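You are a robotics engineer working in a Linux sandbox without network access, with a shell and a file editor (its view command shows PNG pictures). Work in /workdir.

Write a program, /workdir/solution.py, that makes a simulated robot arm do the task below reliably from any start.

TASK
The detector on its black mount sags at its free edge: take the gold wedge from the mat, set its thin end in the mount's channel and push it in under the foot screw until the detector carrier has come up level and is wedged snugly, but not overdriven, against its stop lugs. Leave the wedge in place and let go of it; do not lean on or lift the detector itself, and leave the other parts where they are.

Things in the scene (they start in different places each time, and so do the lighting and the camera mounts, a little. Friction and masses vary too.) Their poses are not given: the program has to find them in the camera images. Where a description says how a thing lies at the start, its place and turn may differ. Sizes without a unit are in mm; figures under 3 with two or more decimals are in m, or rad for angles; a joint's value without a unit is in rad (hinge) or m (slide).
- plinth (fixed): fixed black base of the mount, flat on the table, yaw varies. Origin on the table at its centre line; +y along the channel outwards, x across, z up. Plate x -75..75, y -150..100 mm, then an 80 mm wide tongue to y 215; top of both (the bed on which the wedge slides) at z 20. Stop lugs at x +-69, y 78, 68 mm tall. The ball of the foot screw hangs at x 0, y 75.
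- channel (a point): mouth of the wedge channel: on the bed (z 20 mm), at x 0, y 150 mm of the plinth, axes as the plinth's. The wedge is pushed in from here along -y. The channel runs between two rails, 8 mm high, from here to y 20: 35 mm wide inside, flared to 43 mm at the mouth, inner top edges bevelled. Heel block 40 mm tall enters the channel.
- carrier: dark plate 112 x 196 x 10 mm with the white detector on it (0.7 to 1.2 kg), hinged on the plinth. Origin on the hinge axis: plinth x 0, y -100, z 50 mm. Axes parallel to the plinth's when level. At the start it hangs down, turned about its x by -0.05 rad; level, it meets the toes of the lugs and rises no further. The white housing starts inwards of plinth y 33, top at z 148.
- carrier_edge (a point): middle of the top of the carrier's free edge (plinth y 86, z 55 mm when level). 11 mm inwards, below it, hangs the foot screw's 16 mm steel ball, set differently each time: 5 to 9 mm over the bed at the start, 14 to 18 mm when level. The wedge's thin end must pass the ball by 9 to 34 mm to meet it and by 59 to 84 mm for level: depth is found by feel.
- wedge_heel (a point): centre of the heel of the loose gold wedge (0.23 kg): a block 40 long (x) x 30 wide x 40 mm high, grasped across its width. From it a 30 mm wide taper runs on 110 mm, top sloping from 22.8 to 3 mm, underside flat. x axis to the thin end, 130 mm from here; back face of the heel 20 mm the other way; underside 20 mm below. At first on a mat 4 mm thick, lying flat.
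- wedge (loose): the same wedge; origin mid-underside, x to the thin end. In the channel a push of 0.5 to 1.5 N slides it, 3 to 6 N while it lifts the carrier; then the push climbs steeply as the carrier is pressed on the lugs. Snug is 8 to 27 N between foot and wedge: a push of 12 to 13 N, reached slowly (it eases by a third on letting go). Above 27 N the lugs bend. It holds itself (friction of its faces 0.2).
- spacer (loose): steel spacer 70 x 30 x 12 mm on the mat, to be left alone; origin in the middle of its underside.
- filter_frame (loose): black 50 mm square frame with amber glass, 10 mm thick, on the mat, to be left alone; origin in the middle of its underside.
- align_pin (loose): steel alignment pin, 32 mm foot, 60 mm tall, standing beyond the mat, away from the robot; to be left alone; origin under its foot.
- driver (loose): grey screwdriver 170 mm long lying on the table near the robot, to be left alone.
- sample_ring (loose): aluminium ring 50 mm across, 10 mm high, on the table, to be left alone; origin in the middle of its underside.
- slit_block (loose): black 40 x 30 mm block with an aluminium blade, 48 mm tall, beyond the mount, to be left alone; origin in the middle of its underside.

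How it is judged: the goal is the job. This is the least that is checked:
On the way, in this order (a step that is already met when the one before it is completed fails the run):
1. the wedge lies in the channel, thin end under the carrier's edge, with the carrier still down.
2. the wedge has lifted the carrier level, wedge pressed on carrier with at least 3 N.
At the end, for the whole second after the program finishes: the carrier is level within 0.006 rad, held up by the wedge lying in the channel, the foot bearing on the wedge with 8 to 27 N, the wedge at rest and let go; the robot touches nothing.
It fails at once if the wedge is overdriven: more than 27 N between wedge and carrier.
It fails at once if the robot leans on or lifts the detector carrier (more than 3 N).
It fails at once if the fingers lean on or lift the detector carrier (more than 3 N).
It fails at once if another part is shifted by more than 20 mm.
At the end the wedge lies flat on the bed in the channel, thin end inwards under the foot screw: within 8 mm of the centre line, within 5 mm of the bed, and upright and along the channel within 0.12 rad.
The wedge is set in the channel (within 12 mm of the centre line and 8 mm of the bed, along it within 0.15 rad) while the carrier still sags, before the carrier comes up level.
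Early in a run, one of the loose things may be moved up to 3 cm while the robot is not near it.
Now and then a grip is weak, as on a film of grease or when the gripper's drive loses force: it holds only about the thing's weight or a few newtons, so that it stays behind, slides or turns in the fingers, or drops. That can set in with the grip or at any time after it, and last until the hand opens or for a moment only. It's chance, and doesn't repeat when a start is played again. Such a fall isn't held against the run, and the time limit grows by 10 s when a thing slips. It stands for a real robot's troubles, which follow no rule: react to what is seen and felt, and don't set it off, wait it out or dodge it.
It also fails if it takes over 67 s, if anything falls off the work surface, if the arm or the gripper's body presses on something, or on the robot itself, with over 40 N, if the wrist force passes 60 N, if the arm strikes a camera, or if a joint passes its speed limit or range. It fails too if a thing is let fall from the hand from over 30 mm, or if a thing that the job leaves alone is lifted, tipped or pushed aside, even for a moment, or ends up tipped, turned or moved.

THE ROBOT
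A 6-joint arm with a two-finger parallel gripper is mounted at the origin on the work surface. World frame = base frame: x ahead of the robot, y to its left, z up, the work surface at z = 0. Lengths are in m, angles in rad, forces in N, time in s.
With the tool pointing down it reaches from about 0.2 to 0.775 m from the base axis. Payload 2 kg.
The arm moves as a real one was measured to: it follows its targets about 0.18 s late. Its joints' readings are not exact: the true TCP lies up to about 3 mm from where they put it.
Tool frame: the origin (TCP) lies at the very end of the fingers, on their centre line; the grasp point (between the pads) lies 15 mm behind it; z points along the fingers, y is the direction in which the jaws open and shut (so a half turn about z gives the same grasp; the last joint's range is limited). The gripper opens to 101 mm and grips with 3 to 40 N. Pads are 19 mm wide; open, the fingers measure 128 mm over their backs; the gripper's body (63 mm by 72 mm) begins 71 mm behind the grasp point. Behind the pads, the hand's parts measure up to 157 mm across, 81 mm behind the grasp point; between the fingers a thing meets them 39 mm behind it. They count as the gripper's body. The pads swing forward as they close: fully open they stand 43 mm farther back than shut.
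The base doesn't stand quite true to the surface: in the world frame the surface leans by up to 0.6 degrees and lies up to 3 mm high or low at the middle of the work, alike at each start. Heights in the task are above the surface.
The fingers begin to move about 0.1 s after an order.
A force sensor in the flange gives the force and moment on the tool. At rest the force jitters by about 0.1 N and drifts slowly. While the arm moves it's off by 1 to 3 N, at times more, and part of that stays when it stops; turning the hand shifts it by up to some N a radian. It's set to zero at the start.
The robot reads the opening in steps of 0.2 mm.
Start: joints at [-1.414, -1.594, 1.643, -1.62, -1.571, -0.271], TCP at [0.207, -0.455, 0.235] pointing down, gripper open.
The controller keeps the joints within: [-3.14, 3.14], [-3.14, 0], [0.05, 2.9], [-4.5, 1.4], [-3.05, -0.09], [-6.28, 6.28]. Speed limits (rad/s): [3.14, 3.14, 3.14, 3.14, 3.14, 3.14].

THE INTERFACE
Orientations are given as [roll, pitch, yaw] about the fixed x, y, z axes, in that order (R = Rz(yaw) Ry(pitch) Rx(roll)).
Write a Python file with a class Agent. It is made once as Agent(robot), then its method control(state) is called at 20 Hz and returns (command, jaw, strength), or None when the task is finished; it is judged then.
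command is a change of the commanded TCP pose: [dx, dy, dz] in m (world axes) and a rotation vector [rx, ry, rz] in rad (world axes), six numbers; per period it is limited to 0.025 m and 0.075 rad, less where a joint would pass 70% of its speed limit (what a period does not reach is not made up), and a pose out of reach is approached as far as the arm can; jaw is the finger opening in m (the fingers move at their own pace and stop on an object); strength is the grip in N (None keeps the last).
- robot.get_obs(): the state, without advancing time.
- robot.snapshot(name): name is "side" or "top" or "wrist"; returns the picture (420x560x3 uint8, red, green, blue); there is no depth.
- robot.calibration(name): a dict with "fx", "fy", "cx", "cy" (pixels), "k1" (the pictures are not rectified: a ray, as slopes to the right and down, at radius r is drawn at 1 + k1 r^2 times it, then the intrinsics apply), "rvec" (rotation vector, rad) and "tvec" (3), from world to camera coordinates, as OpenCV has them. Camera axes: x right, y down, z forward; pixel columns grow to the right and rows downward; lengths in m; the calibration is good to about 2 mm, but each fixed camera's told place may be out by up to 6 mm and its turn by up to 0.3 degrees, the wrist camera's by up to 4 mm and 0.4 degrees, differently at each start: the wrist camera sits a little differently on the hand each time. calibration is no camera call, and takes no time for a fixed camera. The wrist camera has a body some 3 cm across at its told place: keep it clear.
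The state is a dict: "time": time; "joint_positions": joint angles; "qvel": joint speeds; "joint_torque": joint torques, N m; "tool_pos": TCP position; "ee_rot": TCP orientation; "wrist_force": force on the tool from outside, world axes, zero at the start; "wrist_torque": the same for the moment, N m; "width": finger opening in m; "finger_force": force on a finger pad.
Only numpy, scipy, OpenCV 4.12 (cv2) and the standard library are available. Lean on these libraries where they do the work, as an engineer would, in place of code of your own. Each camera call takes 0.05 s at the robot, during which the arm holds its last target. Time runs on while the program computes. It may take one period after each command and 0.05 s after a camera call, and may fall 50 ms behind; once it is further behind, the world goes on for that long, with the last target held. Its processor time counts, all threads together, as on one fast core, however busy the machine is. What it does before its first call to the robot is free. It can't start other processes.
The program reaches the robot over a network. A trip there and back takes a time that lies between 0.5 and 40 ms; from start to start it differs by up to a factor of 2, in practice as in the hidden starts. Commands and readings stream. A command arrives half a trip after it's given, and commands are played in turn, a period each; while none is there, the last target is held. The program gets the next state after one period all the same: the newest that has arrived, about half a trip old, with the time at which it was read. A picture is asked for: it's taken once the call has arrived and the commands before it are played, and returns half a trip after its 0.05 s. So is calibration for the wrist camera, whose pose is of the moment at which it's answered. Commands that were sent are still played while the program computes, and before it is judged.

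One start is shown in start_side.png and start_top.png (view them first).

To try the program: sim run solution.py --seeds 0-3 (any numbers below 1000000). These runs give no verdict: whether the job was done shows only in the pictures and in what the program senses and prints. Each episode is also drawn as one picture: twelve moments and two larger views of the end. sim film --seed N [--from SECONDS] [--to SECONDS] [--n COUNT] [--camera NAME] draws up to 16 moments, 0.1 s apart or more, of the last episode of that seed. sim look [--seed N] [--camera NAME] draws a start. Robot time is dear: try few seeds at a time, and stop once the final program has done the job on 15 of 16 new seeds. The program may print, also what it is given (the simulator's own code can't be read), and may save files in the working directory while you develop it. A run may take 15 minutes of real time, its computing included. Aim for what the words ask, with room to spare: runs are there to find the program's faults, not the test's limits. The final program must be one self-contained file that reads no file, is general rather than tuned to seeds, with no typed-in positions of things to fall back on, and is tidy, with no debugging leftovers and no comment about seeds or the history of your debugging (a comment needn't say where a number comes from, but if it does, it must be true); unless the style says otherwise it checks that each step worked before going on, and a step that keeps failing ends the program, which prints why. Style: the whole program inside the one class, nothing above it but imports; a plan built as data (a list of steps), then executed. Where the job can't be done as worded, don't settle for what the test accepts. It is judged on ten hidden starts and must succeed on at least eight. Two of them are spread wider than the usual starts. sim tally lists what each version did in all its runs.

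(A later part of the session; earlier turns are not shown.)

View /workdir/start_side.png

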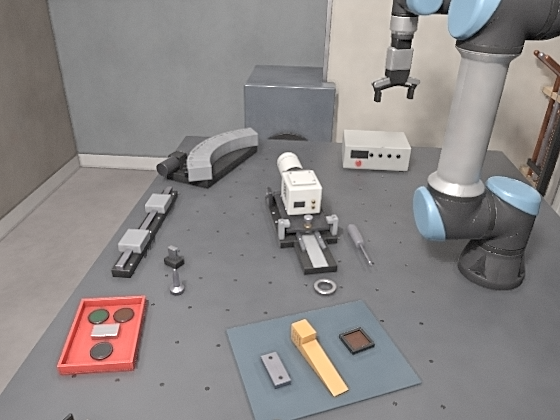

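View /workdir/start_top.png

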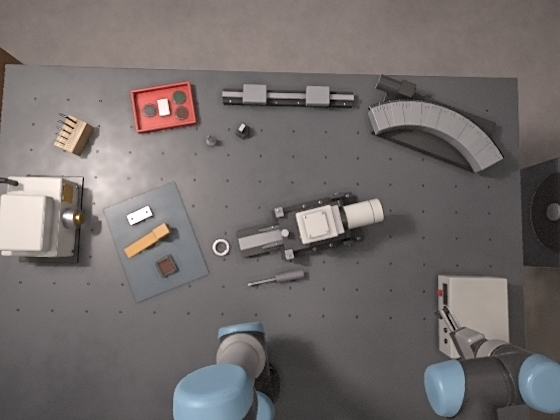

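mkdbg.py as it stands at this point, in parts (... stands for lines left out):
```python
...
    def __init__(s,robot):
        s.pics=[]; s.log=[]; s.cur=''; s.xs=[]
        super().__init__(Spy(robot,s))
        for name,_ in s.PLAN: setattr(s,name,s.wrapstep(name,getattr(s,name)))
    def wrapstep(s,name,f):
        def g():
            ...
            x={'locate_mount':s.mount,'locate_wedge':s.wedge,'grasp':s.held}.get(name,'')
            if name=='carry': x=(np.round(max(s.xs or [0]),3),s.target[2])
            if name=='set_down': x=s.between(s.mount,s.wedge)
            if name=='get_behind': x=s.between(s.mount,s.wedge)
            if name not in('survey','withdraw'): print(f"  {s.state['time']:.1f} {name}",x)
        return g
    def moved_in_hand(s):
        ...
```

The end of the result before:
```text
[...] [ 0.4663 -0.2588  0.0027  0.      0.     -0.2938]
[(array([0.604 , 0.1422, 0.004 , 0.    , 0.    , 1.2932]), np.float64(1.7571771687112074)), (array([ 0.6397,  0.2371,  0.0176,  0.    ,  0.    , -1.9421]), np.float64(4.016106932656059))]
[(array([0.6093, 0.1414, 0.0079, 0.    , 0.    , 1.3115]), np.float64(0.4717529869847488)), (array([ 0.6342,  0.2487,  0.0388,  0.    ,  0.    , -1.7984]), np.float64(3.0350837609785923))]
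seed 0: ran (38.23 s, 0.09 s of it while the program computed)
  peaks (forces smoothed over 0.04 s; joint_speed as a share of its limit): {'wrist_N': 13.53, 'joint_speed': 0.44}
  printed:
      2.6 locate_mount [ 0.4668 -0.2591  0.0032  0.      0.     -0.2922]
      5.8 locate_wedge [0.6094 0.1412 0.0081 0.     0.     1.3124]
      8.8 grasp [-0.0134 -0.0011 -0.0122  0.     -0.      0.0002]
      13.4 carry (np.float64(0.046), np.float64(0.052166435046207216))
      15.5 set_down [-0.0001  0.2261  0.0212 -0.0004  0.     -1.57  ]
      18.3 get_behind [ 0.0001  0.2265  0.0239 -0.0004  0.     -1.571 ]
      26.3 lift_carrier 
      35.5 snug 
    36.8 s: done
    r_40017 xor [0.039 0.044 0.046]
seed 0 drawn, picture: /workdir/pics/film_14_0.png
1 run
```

```bash
cd /workdir; cat > pl.py <<'E'
from util import *
import sys
def trace(d):
    m=d['mount']; R=Ro.from_euler('z',m[5]).as_matrix(); out=[]
    for n,s,t in d['log']:
        p=(s['tool_pos']-m[:3])@R; q=(t[:3]-m[:3])@R
        out.append([s['time'],(.2345-p[1])*1e3,(.2345-q[1])*1e3,p[0]*1e3,p[2]*1e3,*(s['wrist_force']@R),s['width']*1e3,s['finger_force']])
    return np.array(out),np.array([l[0] for l in d['log']])
def plot(series,w=1500,h=400,yr=None):
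    im=np.full((h,w,3),255,np.uint8); X=np.concatenate([s[0] for s in series]); Y=np.concatenate([s[1] for s in series])
    x0,x1=X.min(),X.max(); y0,y1=yr or (Y.min()-.5,Y.max()+.5); f=lambda x,y:np.c_[(x-x0)/(x1-x0)*(w-1),(h-1)*(1-(y-y0)/(y1-y0))].astype(np.int32)
    for y in range(int(y0),int(y1)+1,1 if y1-y0<25 else 5):
        p=f(np.array([x0,x1]),np.array([y,y])); cv2.line(im,tuple(p[0].tolist()),tuple(p[1].tolist()),(220,220,220)); cv2.putText(im,str(y),tuple(p[0].tolist()),0,.4,(0,0,0))
    for x in range(int(x0),int(x1)+1,1 if x1-x0<30 else 5):
        p=f(np.array([x,x]),np.array([y0,y1])); cv2.line(im,tuple(p[0].tolist()),tuple(p[1].tolist()),(220,220,220)); cv2.putText(im,str(x),tuple(p[0].tolist()),0,.4,(0,0,0))
    for (x,y),c in zip(series,[(255,0,0),(0,150,0),(0,0,255),(0,0,0)]*9): cv2.polylines(im,[f(x,y)],False,c)
    return im
if __name__=='__main__':
    d=load(sys.argv[1]); T,n=trace(d); k=np.isin(n,['lift_carrier','snug','withdraw']); A=T[k]; F=A[:,5:8]-A[6:12,5:8].mean(0)
    k=A[:,1]>A[:,1].max()-8; k2=np.isin(n,['grasp','carry','set_down']); B=T[k2]
    save('a',np.vstack([plot([(A[:,0],F[:,i]) for i in range(3)]+[(A[:,0],A[:,1]/10)]),plot([(A[k,1],F[k,1])]),plot([(B[:,0],B[:,7]),(B[:,0],B[:,9]/10),(B[:,0],B[:,4]/10)])]))
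    print(np.round(d['xs'],3))
    save('b',grid([p[3] for p in d['pics'] if p[1]=='wrist'][1::3]+[p[3] for p in d['pics'][-3:]],4))
E
python3 pl.py r_40017
```

View /workdir/pics/a.png

View /workdir/pics/b.png

View /workdir/pics/film_14_0.png

```text
[0.001 0.002 0.006 0.009 0.01  0.012 0.016 0.026 0.033 0.036 0.033 0.033 0.037 0.039 0.037 0.036 0.038 0.046 0.044]
```

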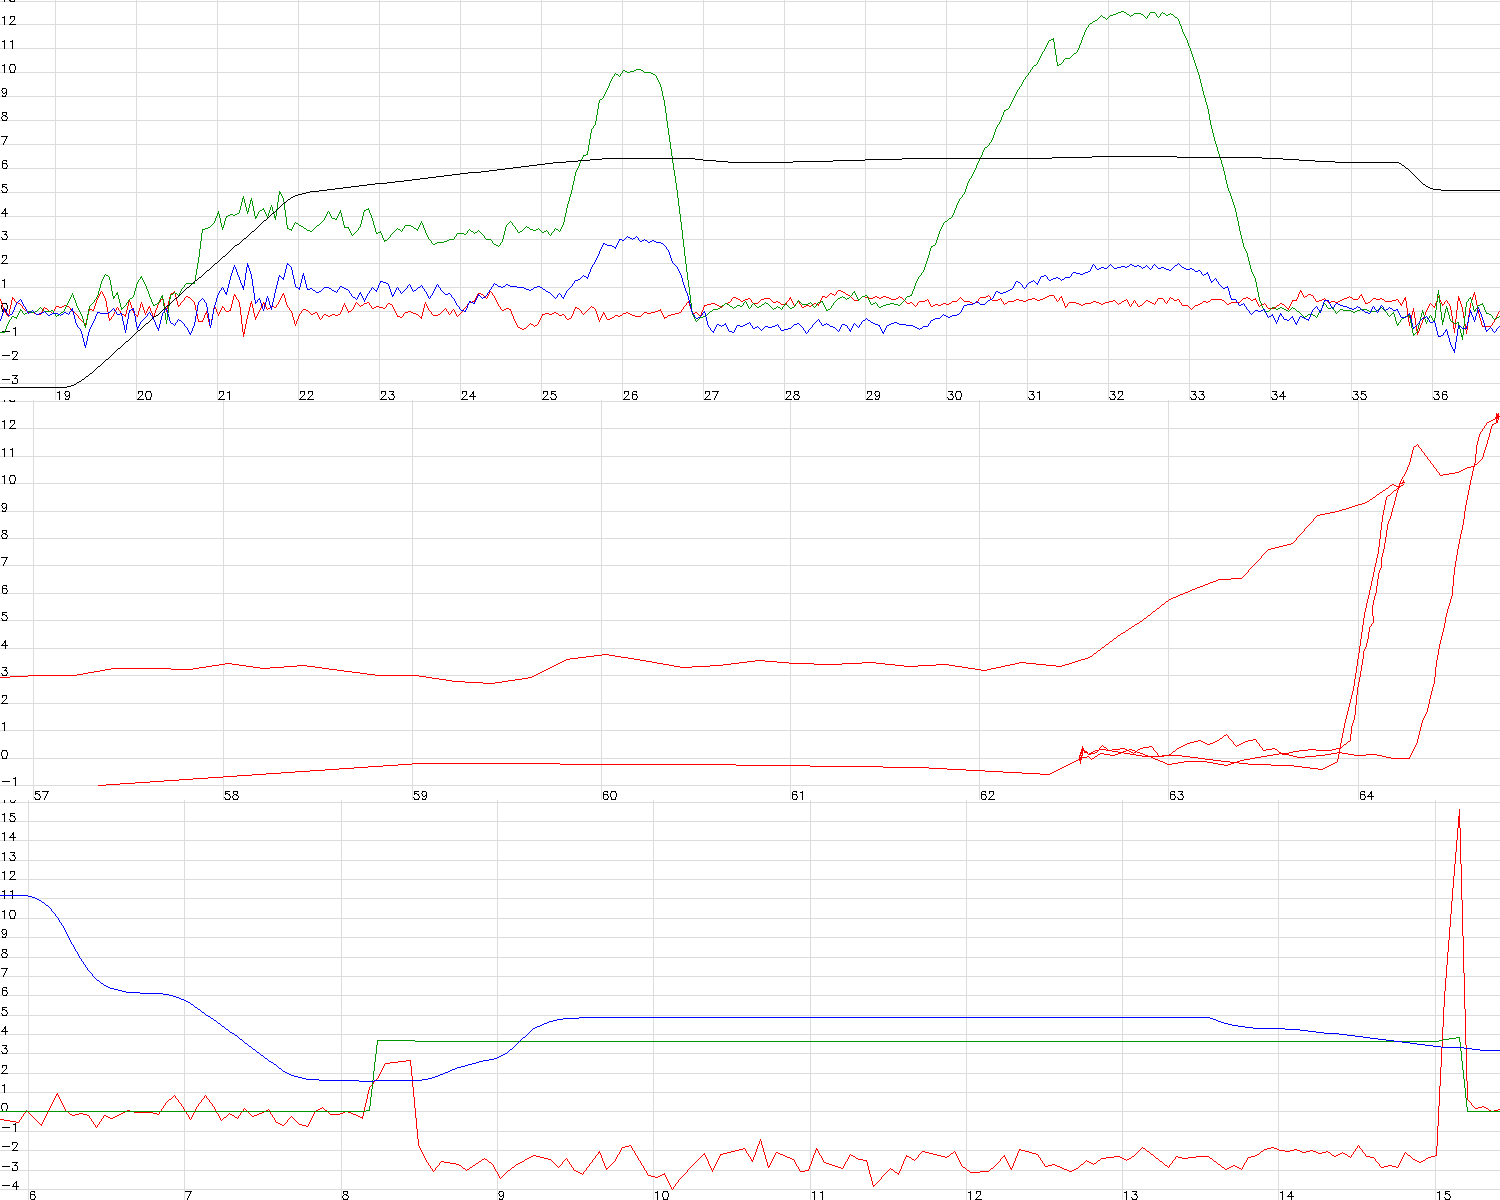

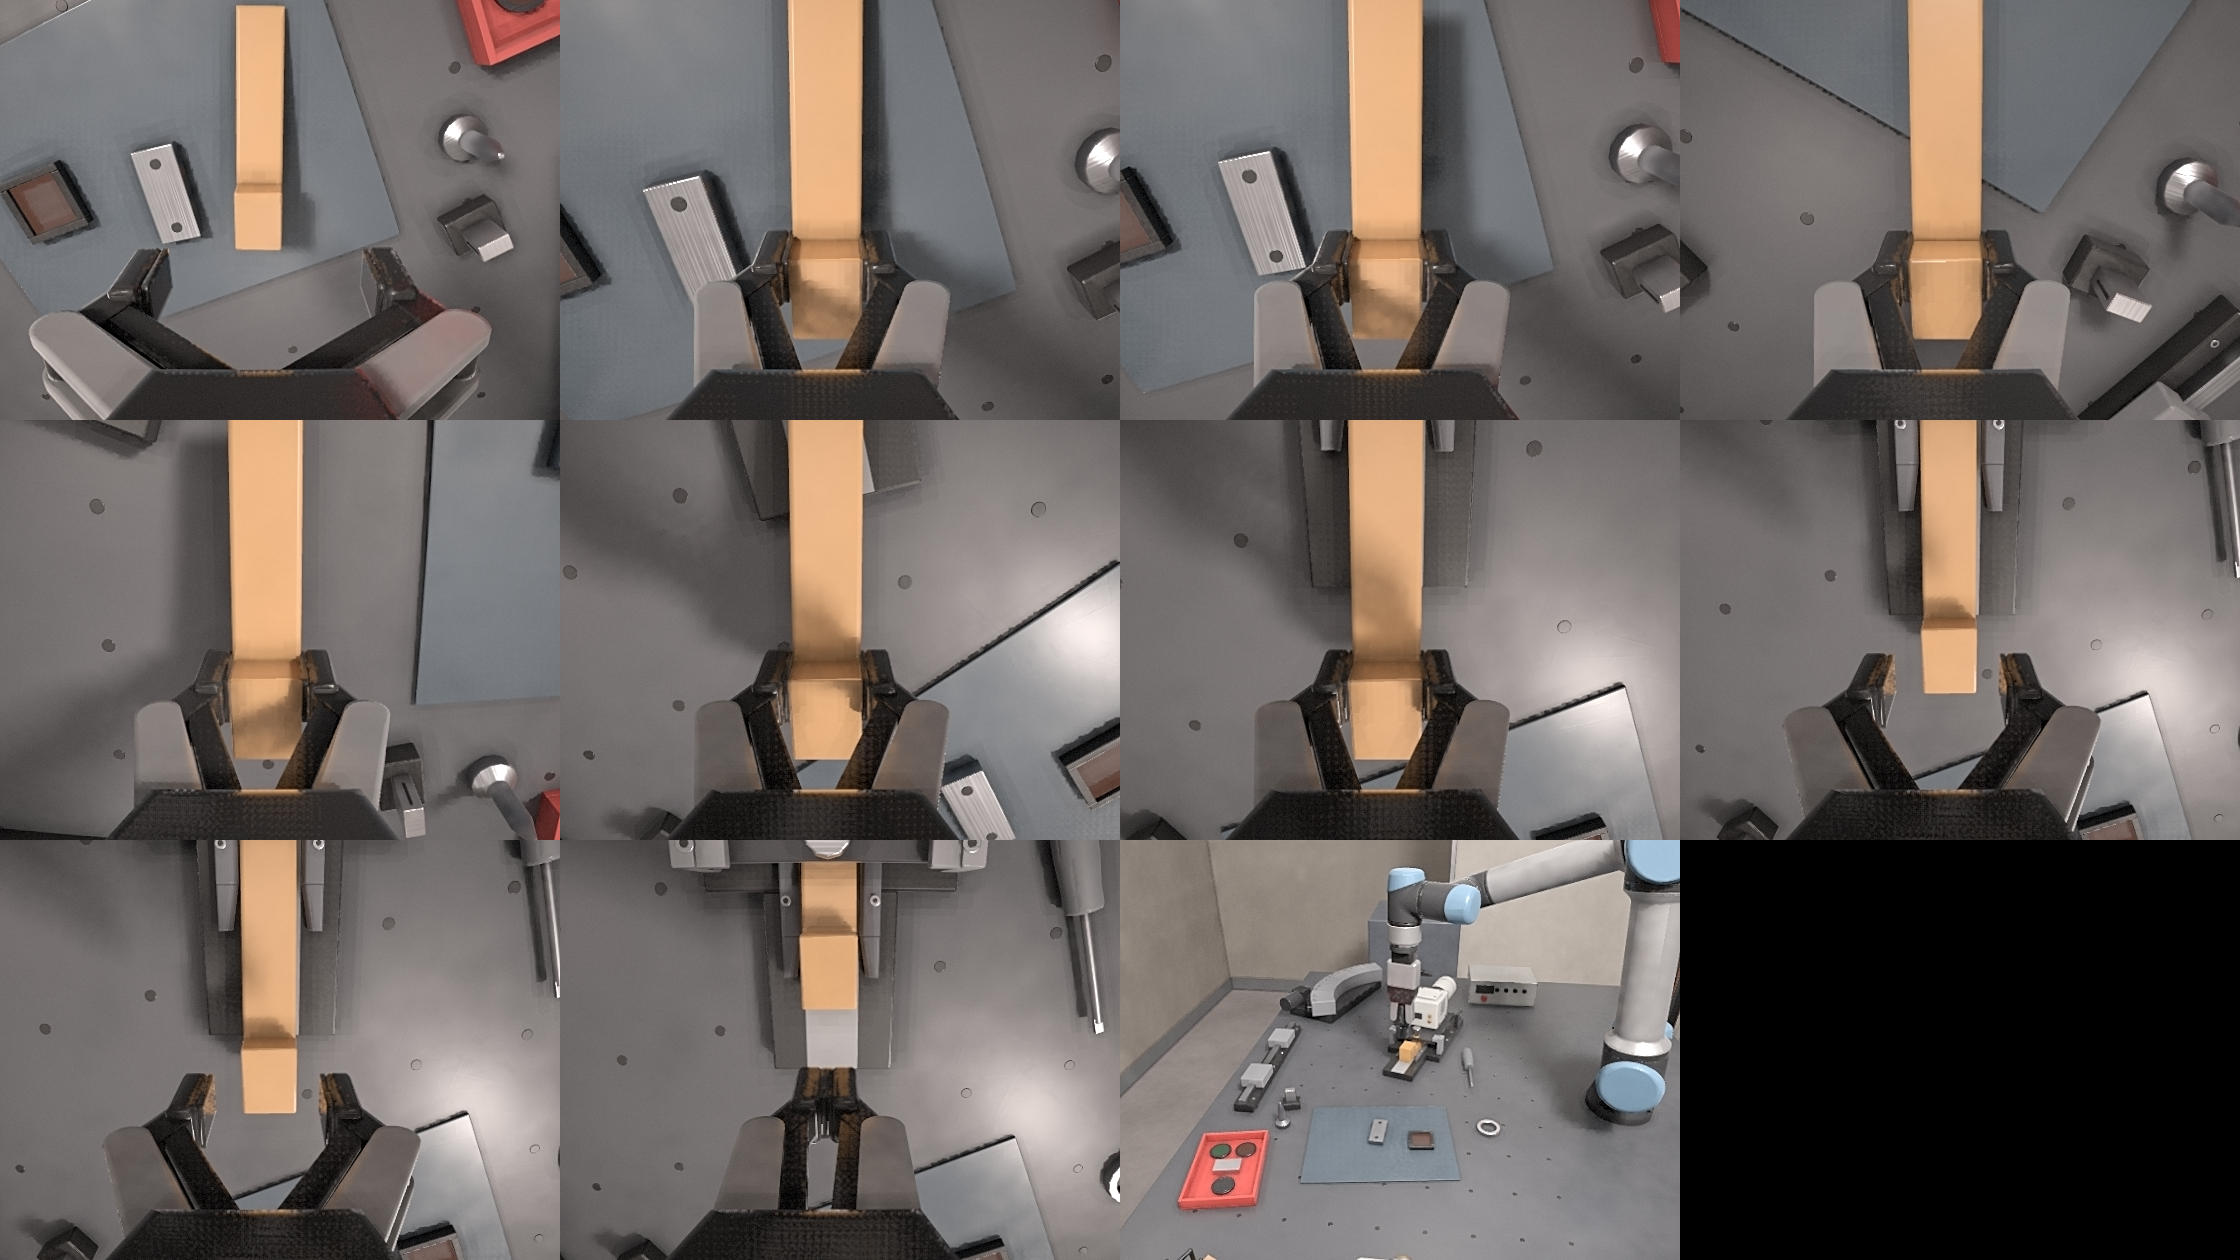

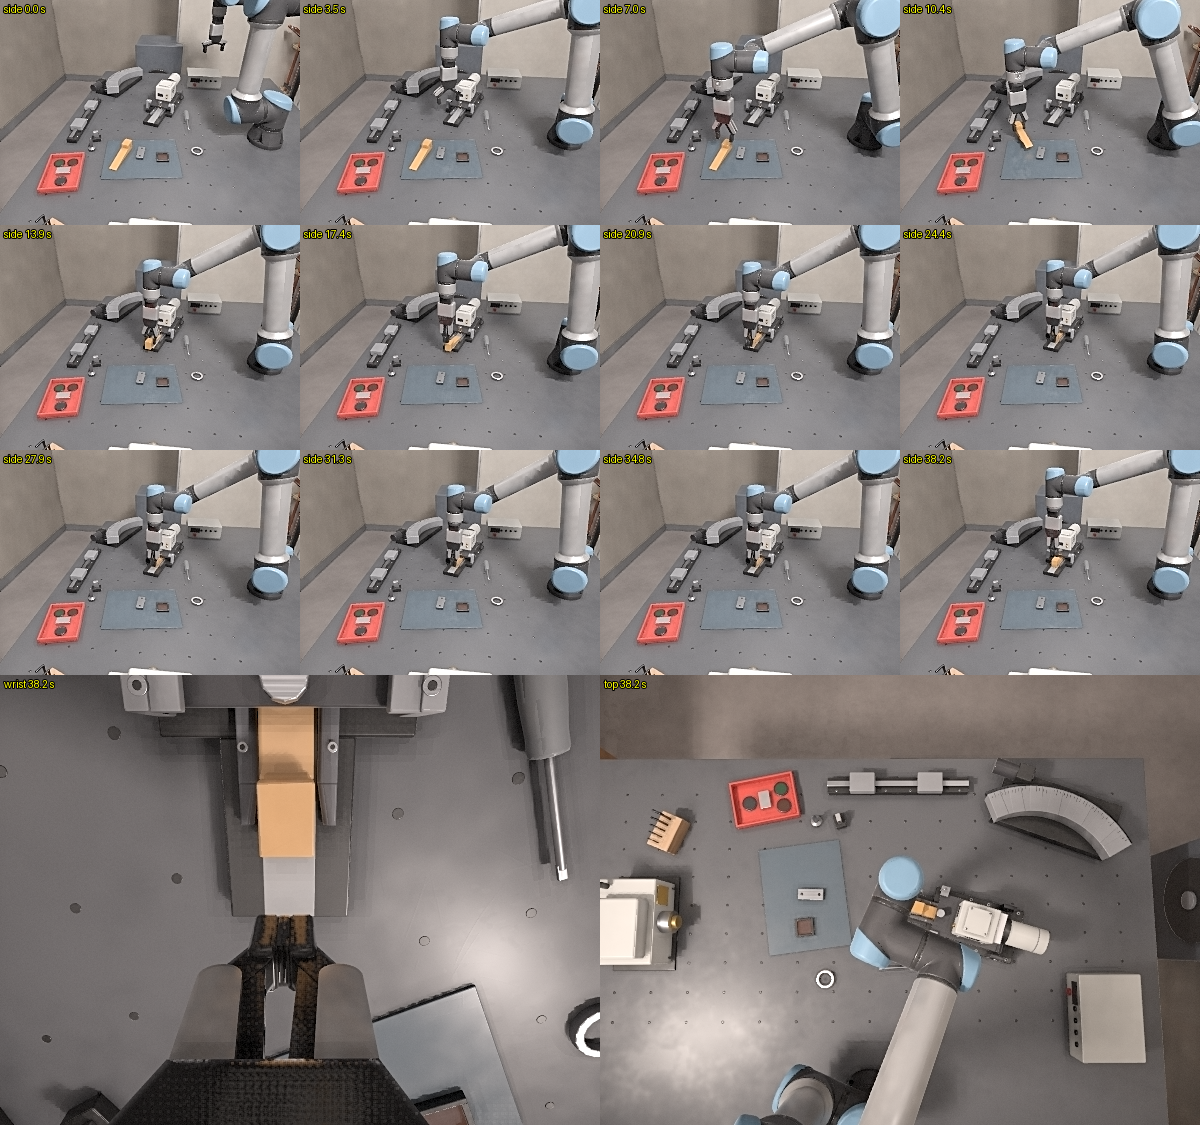

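```bash
cd /workdir; python3 - <<'E'
s=open('solution.py').read()
def rep(a,b):
    global s
    assert s.count(a)==1,a
    s=s.replace(a,b)
def cut(a,b,new):
    global s
    i=s.index(a); j=s.index(b,i); s=s[:i]+new+s[j:]
cut('    # Each step, and','    TRIES =','''    # Step, the step to go back to if it fails, and a test under which it isn't needed.
    PLAN = [
        ("survey", "survey", None),
        ("locate_mount", "survey", None),
        ("locate_wedge", "locate_wedge", None),
        ("grasp", "locate_wedge", "wedge_in_channel"),
        ("carry", "locate_wedge", "wedge_in_channel"),
        ("set_down", "locate_wedge", "wedge_in_channel"),
        ("get_behind", "locate_wedge", None),
        ("lift_carrier", "lift_carrier", None),
        ("snug", "snug", None),
        ("withdraw", "withdraw", None),
    ]
''')
rep('''        self.held_mask = None
''','''        self.held_width = None  # the held taper's width in the wrist picture
        self.disturbed = False  # the wedge may no longer lie flat
        self.push_line = None  # a hand pose on the line of the push, in the plinth's frame
''')
rep("[name for name, _ in self.PLAN]","[step[0] for step in self.PLAN]")
rep('''            name, fallback = self.PLAN[index]
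            try:
                yield from getattr(self, name)()
''','''            name, fallback, needless = self.PLAN[index]
            try:
                if needless is None or not getattr(self, needless)():
                    yield from getattr(self, name)()
''')
rep('''            rough, self.mount = self.mount, None
''','''            rough = self.mount
''')
rep('''        if self.mount is None:
            self.mount = self.search_mount(top)
''','''        if self.push_line is None:
            self.mount = self.search_mount(top)
''')
rep('''            if np.linalg.norm((self.mount - rough)[:2]) < 0.02:
''','''            if np.linalg.norm((self.mount - rough)[:2]) < 0.02:
                self.push_line = self.compose(self.channel_pose(self.SET_Y), self.GRASP)
''')
cut('    def locate_wedge','    def carry','''    def locate_wedge(self):
        """Measure the wedge from above it, aiming again until the camera looks along it."""
        self.jaw = self.JAW_LOOK
        tilt = 0.03 if self.disturbed else 0.0
        for _ in range(4):
            aim = self.wedge * [1, 1, 0, 0, 0, 1]
            yield from self.travel(self.compose(aim, [0.015, 0, self.LOOK_Z, 0, 0, 0]))
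            view = self.wrist_view()
            if view is None:
                yield from self.survey()
                continue
            self.wedge, misfit = self.best_wedge([view], self.wedge_guesses(view), tilt)
            off = self.between(aim, self.wedge)
            if abs(off[0]) < 0.025 and abs(off[1]) < 0.018 and abs(off[5]) < 0.2:
                break
        else:
            raise self.Failed("no steady view of the wedge")
        if self.disturbed or misfit > 1.0:  # a second view shows how it is tilted
            yield from self.travel(self.compose(self.target, [0.05, 0, 0, 0, 0, 0]))
            views = [v for v in (view, self.wrist_view()) if v is not None]
            self.wedge, misfit = self.best_wedge(views, [self.wedge, *self.wedge_guesses(view)], 0.1)
        if misfit > 2.0:
            raise self.Failed(f"the gold outline doesn't fit an upright wedge ({misfit:.1f} px off)")

    def grasp(self):
        """Take the wedge by its heel and check that it comes up flat with the hand."""
        self.wedge[3] = 0  # the pads square it up
        if abs(self.wedge[4]) < 0.05:
            self.wedge[4] = 0
        self.jaw = self.JAW_CLEAR
        over, near, grasp = (self.unwrap(self.compose(self.wedge, self.GRASP + [0, 0, up, 0, 0, 0]))
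                             for up in (0.045, 0.012, 0))
        yield from self.move([over], 0.2)
        yield from self.settle()
        if (yield from self.move([near], 0.05, stop=self.force_guard(6.0))):
            raise self.Failed("the fingers met something on the way down")
        if (yield from self.move([grasp], 0.015, stop=self.force_guard(5.0))):
            yield from self.move([self.target + [0, 0, 0.005, 0, 0, 0]], 0.05)
        yield from self.settle()
        yield from self.set_jaw(0.0)
        self.disturbed = True
        width, view = self.state["width"], self.wrist_view()
        if abs(width - 2 * self.HALF_WIDTH) > 0.004 or view is None:
            yield from self.set_jaw(self.JAW_CLEAR)
            raise self.Failed(f"no grip across the heel (opening {1000 * width:.0f} mm)")
        # The mount is seen with the same camera, so its mounting error cancels out on setting down.
        expected = self.between(self.hand(), self.wedge) * [1, 0, 1, 0, 0, 0]
        self.held, _ = self.fit_wedge([(self.cameras["wrist"], view[1])], expected,
                                      [0.006, 0.006, 0.004, 0, 0, 0.01])
        self.held_width = self.taper_width()
        self.push_line = self.hand_for(self.channel_pose(self.SET_Y))
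        yield from self.move_held([self.target + [0, 0, 0.012, 0, 0, 0]], 0.04)

''')
rep("above = self.in_channel(self.SET_Y)","above = self.compose(self.mount, self.channel_pose(self.SET_Y))")
cut('    def set_down','    # ---------------------------------------------------------------- handling','''    def set_down(self):
        """Lower the wedge between the rails until it touches the bed, and let go."""
        place = self.unwrap(self.compose(self.mount, self.push_line))
        yield from self.move_held([place + [0, 0, 0.011, 0, 0, 0]], 0.06)
        yield from self.settle()
        if not (yield from self.move([place - [0, 0, 0.008, 0, 0, 0]], 0.009, stop=self.force_guard(4.0))):
            raise self.Failed("the wedge did not meet the bed")
        self.wedge = self.compose(self.target, self.held)
        self.held = None
        yield from self.set_jaw(self.JAW_CLEAR)
        yield from self.move([self.target + [0, 0, 0.06, 0, 0, 0]], 0.15)
        yield from self.settle()
        self.check_wedge()

    def get_behind(self):
        """Put the shut fingers behind the heel: from there the wrist feels the push alone."""
        self.push_line[2] = self.BED_Z + 0.015
        behind = self.pusher(self.wedge_depth() - 0.008)
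        self.jaw = 0.0
        yield from self.move([behind + [0, 0, 0.045, 0, 0, 0]], 0.15)
        yield from self.set_jaw(0.0)
        if (yield from self.move([behind], 0.04, stop=self.force_guard(6.0))):
            raise self.Failed("the fingers met something behind the heel")

    def lift_carrier(self):
        """Push the wedge under the foot until the carrier meets the lugs."""
        zero = yield from self.rest_force()
        shallowest, deepest = self.LEVEL_DEPTH
        if self.depth() < shallowest - 0.012:
            yield from self.move([self.pusher(shallowest - 0.012)], 0.028,
                                 stop=lambda: self.push_force() - zero > 11.0)
        met = yield from self.push_to(zero + self.LUG_PUSH, 0.005, deepest + 0.014)
        depth = self.depth()
        yield from self.ease_off()
        if not met:
            raise self.Failed("the push never climbed: the carrier is not on its lugs")
        if depth < shallowest - 0.005:
            raise self.Failed(f"the wedge sticks only {1000 * depth:.0f} mm past the ball")

    def snug(self):
        """Bring the push slowly up to the snug force, against a zero taken just clear of the heel."""
        before = yield from self.rest_force()
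        yield from self.push_to(before + self.SNUG_PUSH, 0.002, self.LEVEL_DEPTH[1] + 0.016)
        pushing = yield from self.rest_force()
        self.snug_depth = self.depth()
        yield from self.ease_off()
        after = yield from self.rest_force()
        push = pushing - (before + after) / 2
        print(f"pushed with {push:.1f} N, {1000 * self.snug_depth:.1f} mm past the ball")
        if push < self.SNUG_PUSH - 1.5:
            raise self.Failed("the push fell short")

    def withdraw(self):
        """Move the hand clear and check that the wedge has stayed in."""
        back = self.pusher(self.snug_depth - 0.015)
        yield from self.move([back], 0.04)
        yield from self.move([back + [0, 0, 0.065, 0, 0, 0]], 0.15)
        yield from self.settle()
        self.wedge = self.compose(self.mount, self.channel_pose(self.BALL_Y - self.snug_depth))
        self.check_wedge()
        if abs(self.wedge_depth() - self.snug_depth) > 0.008:
            raise self.Failed("the wedge is not where it was pushed to")

    # ---------------------------------------------------------------- pushing

    def channel_pose(self, tip_y):
        """The wedge lying in the channel with its thin end at `tip_y`, in the plinth's frame."""
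        return np.array([0, tip_y + self.TIP, self.BED_Z, 0, 0, -np.pi / 2])

    def wedge_in_channel(self):
        heel = self.between(self.mount, self.wedge)
        tip = self.compose(heel, [self.TIP, 0, 0, 0, 0, 0])
        return (self.held is None and tip[1] < self.SET_Y + 0.016 and heel[1] > tip[1]
                and all(abs(end[0]) < 0.005 and abs(end[2] - self.BED_Z) < 0.007 for end in (heel, tip)))

    def check_wedge(self):
        view = self.wrist_view()
        if view is None:
            raise self.Failed("the wedge is not seen")
        self.wedge, _ = self.best_wedge([view], [self.wedge])
        if not self.wedge_in_channel():
            raise self.Failed("the wedge doesn't lie in the channel")

    def wedge_depth(self):
        """How far the thin end is past the ball, as last seen."""
        return self.BALL_Y + self.TIP - self.between(self.mount, self.wedge)[1]

    def pusher(self, depth):
        """The pose at which the shut fingers have pushed the thin end this far past the ball."""
        pose = self.push_line.copy()
        pose[1] = self.PUSH_ORIGIN_Y - depth
        return self.unwrap(self.compose(self.mount, pose))

    def depth(self):
        return self.PUSH_ORIGIN_Y - self.between(self.mount, self.target)[1]

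    def push_force(self):
        return self.state["wrist_force"] @ self.rotation(self.mount).apply([0, 1, 0])

    def rest_force(self):
        yield from self.wait(0.3)
        readings = []
        for _ in range(6):
            yield self.command(self.target)
            readings.append(self.push_force())
        return np.mean(readings)

    def push_to(self, force, speed, deepest):
        """Push, slowing down as the reading nears `force`. Returns whether it was reached."""
        readings = []
        while self.depth() < deepest:
            readings.append(self.push_force())
            short = force - np.mean(readings[-3:])
            if short <= 0:
                return True
            step = np.clip(speed * short / 4.0, speed / 4, speed) * self.DT
            yield self.command(self.pusher(self.depth() + step))
        return False

    def ease_off(self):
        yield from self.move([self.pusher(self.depth() - 0.0035)], 0.006)

''')
rep("LEVEL_DEPTH = (0.059, 0.084)  # thin end past the ball when the carrier is level\n",
"""LEVEL_DEPTH = (0.059, 0.084)  # thin end past the ball when the carrier is level
    PUSH_ORIGIN_Y = BALL_Y + TIP - BACK + 0.0095  # pushing TCP when the thin end is under the ball
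""")
cut("    JAW_LOOK, JAW","\n    # Ground map",'''    JAW_LOOK, JAW_CLEAR, GRIP = 0.080, 0.047, 40.0
    TRAVEL_Z, LOOK_Z, LOW_CARRY_Z, HIGH_CARRY_Z = 0.20, 0.115, 0.040, 0.075
    LUG_PUSH, SNUG_PUSH = 8.5, 11.8  # the arm's lag adds a little to each
''')
rep("[0, 0.150, 0.115, 0","[0, 0.150, self.LOOK_Z, 0")
rep("        self.program = self.execute()","        self.snug_depth = None\n        self.program = self.execute()")
cut('    def move_held','    def plan_route','''    def move_held(self, poses, speed):
        """Move with the wedge, watching the opening, the force and the wrist picture."""
        periods, lift = 0, self.state["wrist_force"][2]

        def amiss():
            nonlocal periods
            periods += 1
            return (not self.gripping() or self.state["wrist_force"][2] - lift > 8.0
                    or periods % 5 == 0 and self.moved_in_hand())

        if (yield from self.move(poses, speed, stop=amiss)) or self.moved_in_hand():
            raise self.Failed("the wedge slipped in the fingers or met something")

    def gripping(self):
        return self.state["width"] > 2 * self.HALF_WIDTH - 0.004

    def taper_width(self):
        """The taper's width at the top of the wrist picture: it shrinks if the wedge sinks or tips."""
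        widths = np.count_nonzero(self.gold(self.robot.snapshot("wrist")[:100]), axis=1)
        return np.sort(widths)[30:70].mean()

    def moved_in_hand(self):
        return abs(self.taper_width() - self.held_width) > 0.035 * self.held_width

    def put_down(self):
        """After a slip: lower whatever is still in the fingers onto the ground, then open."""
        yield from self.settle()
        self.wedge = self.compose(self.target, self.held)
        self.held = None
        if self.gripping():
            ground = self.target - [0, 0, self.wedge[2] - self.MAT_Z, 0, 0, 0]
            yield from self.move([ground], 0.02, stop=self.force_guard(5.0))
            yield from self.set_jaw(self.JAW_CLEAR)
        yield from self.move([self.target + [0, 0, 0.05, 0, 0, 0]], 0.15)

    def hand_for(self, wedge):
        """The hand pose that holds the wedge at the given pose, keeping that pose's winding."""
        hand = self.compose(wedge, self.between(self.held, np.zeros(6)))
        hand[5] = wedge[5] + self.wrap(hand[5] - wedge[5])
        return hand

''')
rep("start, goal = self.compose(self.target, self.held), self.in_channel(self.LINE_UP_Y)",
"start = self.compose(self.target, self.held)\n        goal = self.compose(self.mount, self.channel_pose(self.LINE_UP_Y))")
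rep("0.07 - to_tall","0.08 - to_tall"); rep("to_tall[best] > 0.055","to_tall[best] > 0.065")
rep('''            if stop is not None and stop():
                return True
''','''            if stop is not None and stop():
                yield from self.halt()
                return True
''')
rep('''    def travel(self''','''    def halt(self):
        """Take back the lead that the target has on the arm."""
        lead = self.wrap(self.hand() - self.target)
        parts = int(max(np.linalg.norm(lead[:3]) / 0.018, np.linalg.norm(lead[3:]) / 0.06)) + 1
        for _ in range(parts):
            yield self.command(self.target + lead / parts)

    def travel(self''')
rep('''Distance maps to things on the ground. Those off the mat may be tall.''','''Distance maps to things on the ground. The tall ones stand off the mat, on the far side.''')
rep('''        self.to_clutter, self''','''        tall &= cells[..., 0] > min(self.wedge[0], self.compose(self.mount, self.channel_pose(0.1))[0])
        self.to_clutter, self''')
cut('    def gold_blob(self','    def outline','''    def wrist_view(self):
        """The wrist camera and the outline of the largest gold blob in its picture, or None."""
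        blobs = self.gold_blobs(self.robot.snapshot("wrist"))
        outline = self.outline(blobs[0], "wrist") if blobs and blobs[0].sum() > 1500 else None
        return None if outline is None else (self.wrist_camera(), outline)

''')
rep('''        if not contours:
            return None
''','')
cut('    def wedge_on_mount','    # ---------------------------------------------------------------- cameras','')
rep("(11, 60, 90)","(11, 60, 80)")
open('solution.py','w').write(s)

s=open('mkdbg.py').read()
rep("for name,_ in s.PLAN","for name,_,_ in s.PLAN")
cut("    def moved_in_hand","    def control",'''    def taper_width(s):
        w=super().taper_width()
        if s.held_width: s.xs.append(abs(w/s.held_width-1))
        return w
    def best_wedge(s,v,g,t=0.):
        r=super().best_wedge(v,g,t); s.mis=round(r[1],2)
        if t: print('     fit',len(v),r)
        return r
''')
rep("if name=='get_behind': x=s.between(s.mount,s.wedge)","if name=='withdraw': x=s.between(s.mount,s.wedge),s.wedge_depth()")
rep("('survey','withdraw'): print(f\"  {s.state['time']:.1f} {name}\",x)","('survey','get_behind','snug'): print(f\"  {s.state['time']:.1f} {name}\",x,getattr(s,'mis',''))")
open('mkdbg.py','w').write(s)
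E
python3 mkdbg.py; sim run dbg.py --seeds 1-5
```

```text
seed 1: stopped at 87.00 s: out of time (87.0 s, 0.12 s of it while the program computed)
  peaks (forces smoothed over 0.04 s; joint_speed as a share of its limit): {'wrist_N': 37.99, 'joint_speed': 0.37}
  printed:
      3.0 locate_mount [ 0.6393 -0.1079  0.0016  0.      0.      0.2684] 
      6.0 locate_wedge [0.3888 0.3031 0.0066 0.     0.     1.588 ] 0.65
      9.7 grasp [-0.0112  0.0021 -0.0095  0.      0.     -0.0137] 0.65
      14.0 carry (np.float64(0.029), np.float64(0.049540714017787424)) 0.65
    16.9 s: set_down failed: the wedge doesn't lie in the channel
         fit 1 (array([ 0.5809,  0.1124,  0.0176,  0.0341, -0.2476, -1.3268]), np.float64(0.7487933065087101))
         fit 2 (array([ 0.5808,  0.1121,  0.0231,  0.0339, -0.1283, -1.3216]), np.float64(0.762501379534764))
      18.7 locate_wedge [ 0.5808  0.1121  0.0231  0.0339 -0.1283 -1.3216] 0.76
    22.5 s: grasp failed: the wedge slipped in the fingers or met something
         fit 1 (array([ 0.5842,  0.115 ,  0.0184,  0.0334, -0.1431, -1.3367]), np.float64(0.9222619305400915))
         fit 2 (array([ 0.5843,  0.1134,  0.0233,  0.0314, -0.1049, -1.334 ]), np.float64(0.6933460928544347))
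      25.8 locate_wedge [ 0.5843  0.1134  0.0233  0.0314 -0.1049 -1.334 ] 0.69
      29.6 grasp [-0.0129  0.0027 -0.0125  0.      0.     -0.0298] 0.69
    32.0 s: carry failed: the wedge slipped in the fingers or met something
         fit 1 (array([ 0.5266,  0.2155,  0.0027,  0.0025, -0.2229, -1.3715]), np.float64(0.7511529880901032))
         fit 2 (array([ 0.5264,  0.2161,  0.0054,  0.0006, -0.151 , -1.3694]), np.float64(0.809817210738171))
      36.7 locate_wedge [ 0.5264  0.2161  0.0054  0.0006 -0.151  -1.3694] 0.81
      40.6 grasp [-0.0141  0.003  -0.0146  0.      0.     -0.0233] 0.81
    41.7 s: carry failed: the wedge slipped in the fingers or met something
         fit 1 (array([ 0.5385,  0.2198,  0.0027,  0.0167, -0.2186, -1.3108]), np.float64(0.8089632107232065))
         fit 2 (array([ 0.5381,  0.2202,  0.0055,  0.0094, -0.1472, -1.3061]), np.float64(0.8197716168831923))
      45.7 locate_wedge [ 0.5381  0.2202  0.0055  0.0094 -0.1472 -1.3061] 0.82
      49.6 grasp [-0.0141  0.003  -0.0147 -0.      0.     -0.0197] 0.82
    50.6 s: carry failed: the wedge slipped in the fingers or met something
         fit 1 (array([ 0.5397,  0.2212,  0.0022,  0.0094, -0.2479, -1.3074]), np.float64(0.7713254725862086))
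         fit 2 (array([ 0.5394,  0.2216,  0.0067,  0.0072, -0.1285, -1.3039]), np.float64(0.9148939384229707))
      54.3 locate_wedge [ 0.5394  0.2216  0.0067  0.0072 -0.1285 -1.3039] 0.91
      58.1 grasp [-0.0143  0.0029 -0.0149  0.      0.     -0.0208] 0.91
      60.1 carry (np.float64(0.05), np.float64(0.054944774601241024)) 0.91
    63.5 s: set_down failed: the wedge doesn't lie in the channel
         fit 1 (array([ 0.5814,  0.1071,  0.0179,  0.0284, -0.1639, -1.2966]), np.float64(0.9235975491304445))
         fit 2 (array([ 0.5816,  0.1062,  0.0228,  0.0309, -0.0838, -1.2937]), np.float64(0.7723563199293245))
      65.3 locate_wedge [ 0.5816  0.1062  0.0228  0.0309 -0.0838 -1.2937] 0.77
      69.0 grasp [-0.0125  0.0026 -0.0116 -0.      0.     -0.0261] 0.77
      72.4 carry (np.float64(0.05), np.float64(0.05156983060762653)) 0.77
    75.6 s: set_down failed: the wedge doesn't lie in the channel
         fit 1 (array([ 0.5809,  0.1098,  0.0176,  0.0279, -0.1791, -1.2989]), np.float64(0.8395580600110334))
         fit 2 (array([ 0.5809,  0.1091,  0.0226,  0.0288, -0.0886, -1.2951]), np.float64(0.7659942013385297))
      77.3 locate_wedge [ 0.5809  0.1091  0.0226  0.0288 -0.0886 -1.2951] 0.77
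      81.1 grasp [-0.0126  0.0026 -0.0116 -0.      0.     -0.0253] 0.77
      84.5 carry (np.float64(0.05), np.float64(0.05163370564848324)) 0.77
seed 2: ran (54.79 s, 0.11 s of it while the program computed)
  peaks (forces smoothed over 0.04 s; joint_speed as a share of its limit): {'wrist_N': 12.67, 'joint_speed': 0.39}
  printed:
      3.3 locate_mount [ 0.4666 -0.3116  0.0016  0.      0.     -0.2503] 
      5.5 locate_wedge [ 0.5595  0.3257  0.0088  0.      0.     -1.8467] 0.59
    9.0 s: grasp failed: the wedge slipped in the fingers or met something
         fit 1 (array([ 0.5577,  0.326 ,  0.0036,  0.0039, -0.1063, -1.8525]), np.float64(0.4354122829242881))
         fit 2 (array([ 0.5588,  0.3278, -0.0028,  0.0132, -0.1659, -1.8553]), np.float64(0.971460183359558))
      12.5 locate_wedge [ 0.5588  0.3278 -0.0028  0.0132 -0.1659 -1.8553] 0.97
      16.3 grasp [-0.0157 -0.     -0.0131 -0.      0.     -0.0052] 0.97
      20.3 carry (np.float64(0.049), np.float64(0.08811405544064359)) 0.97
    24.9 s: set_down failed: the wedge doesn't lie in the channel
         fit 1 (array([ 0.521 , -0.099 ,  0.0172,  0.0293, -0.1731, -1.8355]), np.float64(0.8042452365457169))
         fit 2 (array([ 0.5212, -0.0989,  0.0187,  0.0249, -0.1134, -1.8306]), np.float64(0.9586963683329415))
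      26.7 locate_wedge [ 0.5212 -0.0989  0.0187  0.0249 -0.1134 -1.8306] 0.96
      30.5 grasp [-0.0119 -0.0009 -0.0097  0.      0.      0.0014] 0.96
      33.6 carry (np.float64(0.049), np.float64(0.049725224914624194)) 0.96
      36.9 set_down [-0.0001  0.2211  0.0264  0.0002 -0.0001 -1.5738] 0.56
      46.9 lift_carrier  0.56
    pushed with 12.3 N, 68.4 mm past the ball
      53.3 withdraw (array([-0.0002,  0.1386,  0.0236,  0.    ,  0.    , -1.5885]), np.float64(0.0663918745046159)) 4.83
    53.3 s: done
    r_51052 xor [0.03  0.03  0.049]
seed 3: ran (52.6 s, 0.1 s of it while the program computed)
  peaks (forces smoothed over 0.04 s; joint_speed as a share of its limit): {'wrist_N': 15.46, 'joint_speed': 0.48}
  printed:
      2.4 locate_mount [ 0.5139 -0.3106  0.0037  0.      0.      0.048 ] 
      5.5 locate_wedge [0.3681 0.2464 0.0113 0.     0.     1.5585] 0.24
      9.2 grasp [-0.0134 -0.0001 -0.0133  0.      0.     -0.006 ] 0.24
      13.9 carry (np.float64(0.027), np.float64(0.05327016391062901)) 0.24
    16.7 s: set_down failed: the wedge doesn't lie in the channel
         fit 1 (array([ 0.504 , -0.0847,  0.0323,  0.0304,  0.0053, -1.5255]), np.float64(0.6346071403250283))
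         fit 2 (array([ 0.5044, -0.0833,  0.0263,  0.0369, -0.0838, -1.5287]), np.float64(0.7693025515962403))
      18.4 locate_wedge [ 0.5044 -0.0833  0.0263  0.0369 -0.0838 -1.5287] 0.77
      22.2 grasp [-0.0145 -0.0001 -0.0138  0.      0.     -0.0101] 0.77
      24.6 carry (np.float64(0.027), np.float64(0.053780756759971335)) 0.77
    27.8 s: set_down failed: the wedge doesn't lie in the channel
         fit 1 (array([ 0.5043, -0.0893,  0.0326,  0.025 ,  0.0158, -1.518 ]), np.float64(0.649798147375278))
         fit 2 (array([ 0.5049, -0.0881,  0.0268,  0.0351, -0.0723, -1.5234]), np.float64(0.7782447912179565))
      29.6 locate_wedge [ 0.5049 -0.0881  0.0268  0.0351 -0.0723 -1.5234] 0.78
      33.4 grasp [-0.0142 -0.0002 -0.0135  0.      0.     -0.0079] 0.78
      36.3 carry (np.float64(0.027), np.float64(0.05345174184612117)) 0.78
    39.5 s: set_down failed: the wedge doesn't lie in the channel
         fit 1 (array([ 0.5043, -0.0888,  0.0327,  0.0268,  0.013 , -1.52  ]), np.float64(0.6321007971287971))
         fit 2 (array([ 0.5048, -0.0867,  0.0253,  0.0363, -0.087 , -1.5251]), np.float64(0.8166725993801905))
      41.2 locate_wedge [ 0.5048 -0.0867  0.0253  0.0363 -0.087  -1.5251] 0.82
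      45.0 grasp [-0.0138 -0.0001 -0.0129  0.      0.     -0.0097] 0.82
      47.9 carry (np.float64(0.027), np.float64(0.052875203994895335)) 0.82
    51.1 s: set_down failed: the wedge doesn't lie in the channel
    Giving up: set_down keeps failing (the wedge doesn't lie in the channel)
    r_10685 xor [0.027 0.027 0.027]
seed 4: stopped at 67.00 s: out of time (67.0 s, 0.1 s of it while the program computed)
  peaks (forces smoothed over 0.04 s; joint_speed as a share of its limit): {'wrist_N': 59.02, 'joint_speed': 0.42}
  printed:
      2.7 locate_mount [ 0.5496 -0.2283 -0.001   0.      0.     -0.2527] 
      4.8 locate_wedge [ 0.5055  0.3911  0.0141  0.      0.     -1.7485] 0.42
      8.4 grasp [-0.0128 -0.0005 -0.0167  0.      0.      0.0066] 0.42
    9.2 s: carry failed: the wedge slipped in the fingers or met something
         fit 1 (array([ 0.4915,  0.3083, -0.0213, -0.0227, -0.6936,  1.4176]), np.float64(0.6677424384383299))
         fit 1 (array([ 0.5065,  0.4012,  0.012 , -0.0183,  0.0443, -1.734 ]), np.float64(0.47644413769389254))
         fit 1 (array([ 0.5051,  0.3927,  0.0123,  0.0097,  0.0007, -1.7377]), np.float64(0.36365543157044394))
         fit 2 (array([ 0.5057,  0.3942,  0.0026,  0.0093, -0.1307, -1.743 ]), np.float64(0.677829507339915))
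      22.3 locate_wedge [ 0.5057  0.3942  0.0026  0.0093 -0.1307 -1.743 ] 0.68
      26.0 grasp [-0.0137 -0.0001 -0.0138  0.      0.     -0.0011] 0.68
      30.0 carry (np.float64(0.039), np.float64(0.08878704937440125)) 0.68
    33.9 s: set_down failed: the wedge doesn't lie in the channel
         fit 1 (array([ 0.6056, -0.0126,  0.0324,  0.0274,  0.1339, -1.8218]), np.float64(0.8665423653058886))
         fit 2 (array([ 0.6095, -0.0128,  0.0203,  0.1477, -0.07  , -1.8571]), np.float64(0.8014744828393643))
      35.6 locate_wedge [ 0.6095 -0.0128  0.0203  0.1477 -0.07   -1.8571] 0.8
      39.3 grasp [-0.0095  0.     -0.009   0.      0.     -0.0188] 0.8
      42.6 carry (np.float64(0.051), np.float64(0.08403596559836879)) 0.8
    46.2 s: set_down failed: the wedge doesn't lie in the channel
         fit 1 (array([ 0.6068, -0.008 ,  0.0316,  0.028 ,  0.1309, -1.8055]), np.float64(0.8573027556817966))
         fit 2 (array([ 0.5894, -0.0972, -0.0044, -0.1629, -0.5586,  1.3805]), np.float64(0.7898497117266609))
      47.9 locate_wedge [ 0.5894 -0.0972 -0.0044 -0.1629 -0.5586  1.3805] 0.79
    51.8 s: grasp failed: the fingers met something on the way down
         fit 1 (array([ 0.6084, -0.0026,  0.031 ,  0.0028,  0.0496, -1.8079]), np.float64(0.5573112446706696))
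         fit 1 (array([ 0.6062, -0.0118,  0.0308,  0.0331, -0.0071, -1.8141]), np.float64(0.3098994795606765))
         fit 2 (array([ 0.607 , -0.0096,  0.0206,  0.0312, -0.1481, -1.8173]), np.float64(0.750062178878185))
      57.5 locate_wedge [ 0.607  -0.0096  0.0206  0.0312 -0.1481 -1.8173] 0.75
      61.1 grasp [-0.0119  0.0002 -0.0128  0.      0.     -0.0118] 0.75
      64.5 carry (np.float64(0.056), np.float64(0.08778153991513415)) 0.75
seed 5: ran (48.33 s, 0.06 s of it while the program computed)
  peaks (forces smoothed over 0.04 s; joint_speed as a share of its limit): {'wrist_N': 12.31, 'joint_speed': 0.32}
  printed:
      3.0 locate_mount [ 0.6588 -0.1998 -0.001   0.      0.     -0.1347] 
      4.9 locate_wedge [ 0.3871  0.2565  0.0089  0.      0.     -1.1101] 0.53
      8.6 grasp [-0.0156 -0.0015 -0.0207  0.      0.      0.0114] 0.53
    11.8 s: carry failed: the wedge slipped in the fingers or met something
         fit 1 (array([ 0.6954,  0.081 ,  0.0119, -0.0163, -0.27  , -1.7153]), np.float64(0.3459666179310955))
         fit 2 (array([ 0.6959,  0.081 ,  0.01  , -0.0096, -0.3057, -1.7183]), np.float64(0.4837643966352903))
      18.4 locate_wedge [ 0.6959  0.081   0.01   -0.0096 -0.3057 -1.7183] 0.48
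      22.2 grasp [-0.0169 -0.0011 -0.0157  0.      0.      0.0011] 0.48
      24.4 carry (np.float64(0.037), np.float64(0.09074826936186842)) 0.48
      28.3 set_down [-0.0003  0.2231  0.0259  0.0003 -0.0001 -1.5765] 0.35
      40.6 lift_carrier  0.35
    pushed with 12.0 N, 79.0 mm past the ball
      46.9 withdraw (array([-0.0008,  0.1242,  0.021 ,  0.    ,  0.    , -1.5752]), np.float64(0.08079984433421215)) 2.87
    46.9 s: done
    r_20560 xor [0.026 0.031 0.037]
seed 1 drawn, picture: /workdir/pics/film_19_1.png
seed 2 drawn, picture: /workdir/pics/film_19_2.png
seed 3 drawn, picture: /workdir/pics/film_19_3.png
seed 4 drawn, picture: /workdir/pics/film_19_4.png
seed 5 drawn, picture: /workdir/pics/film_19_5.png
5 run
```

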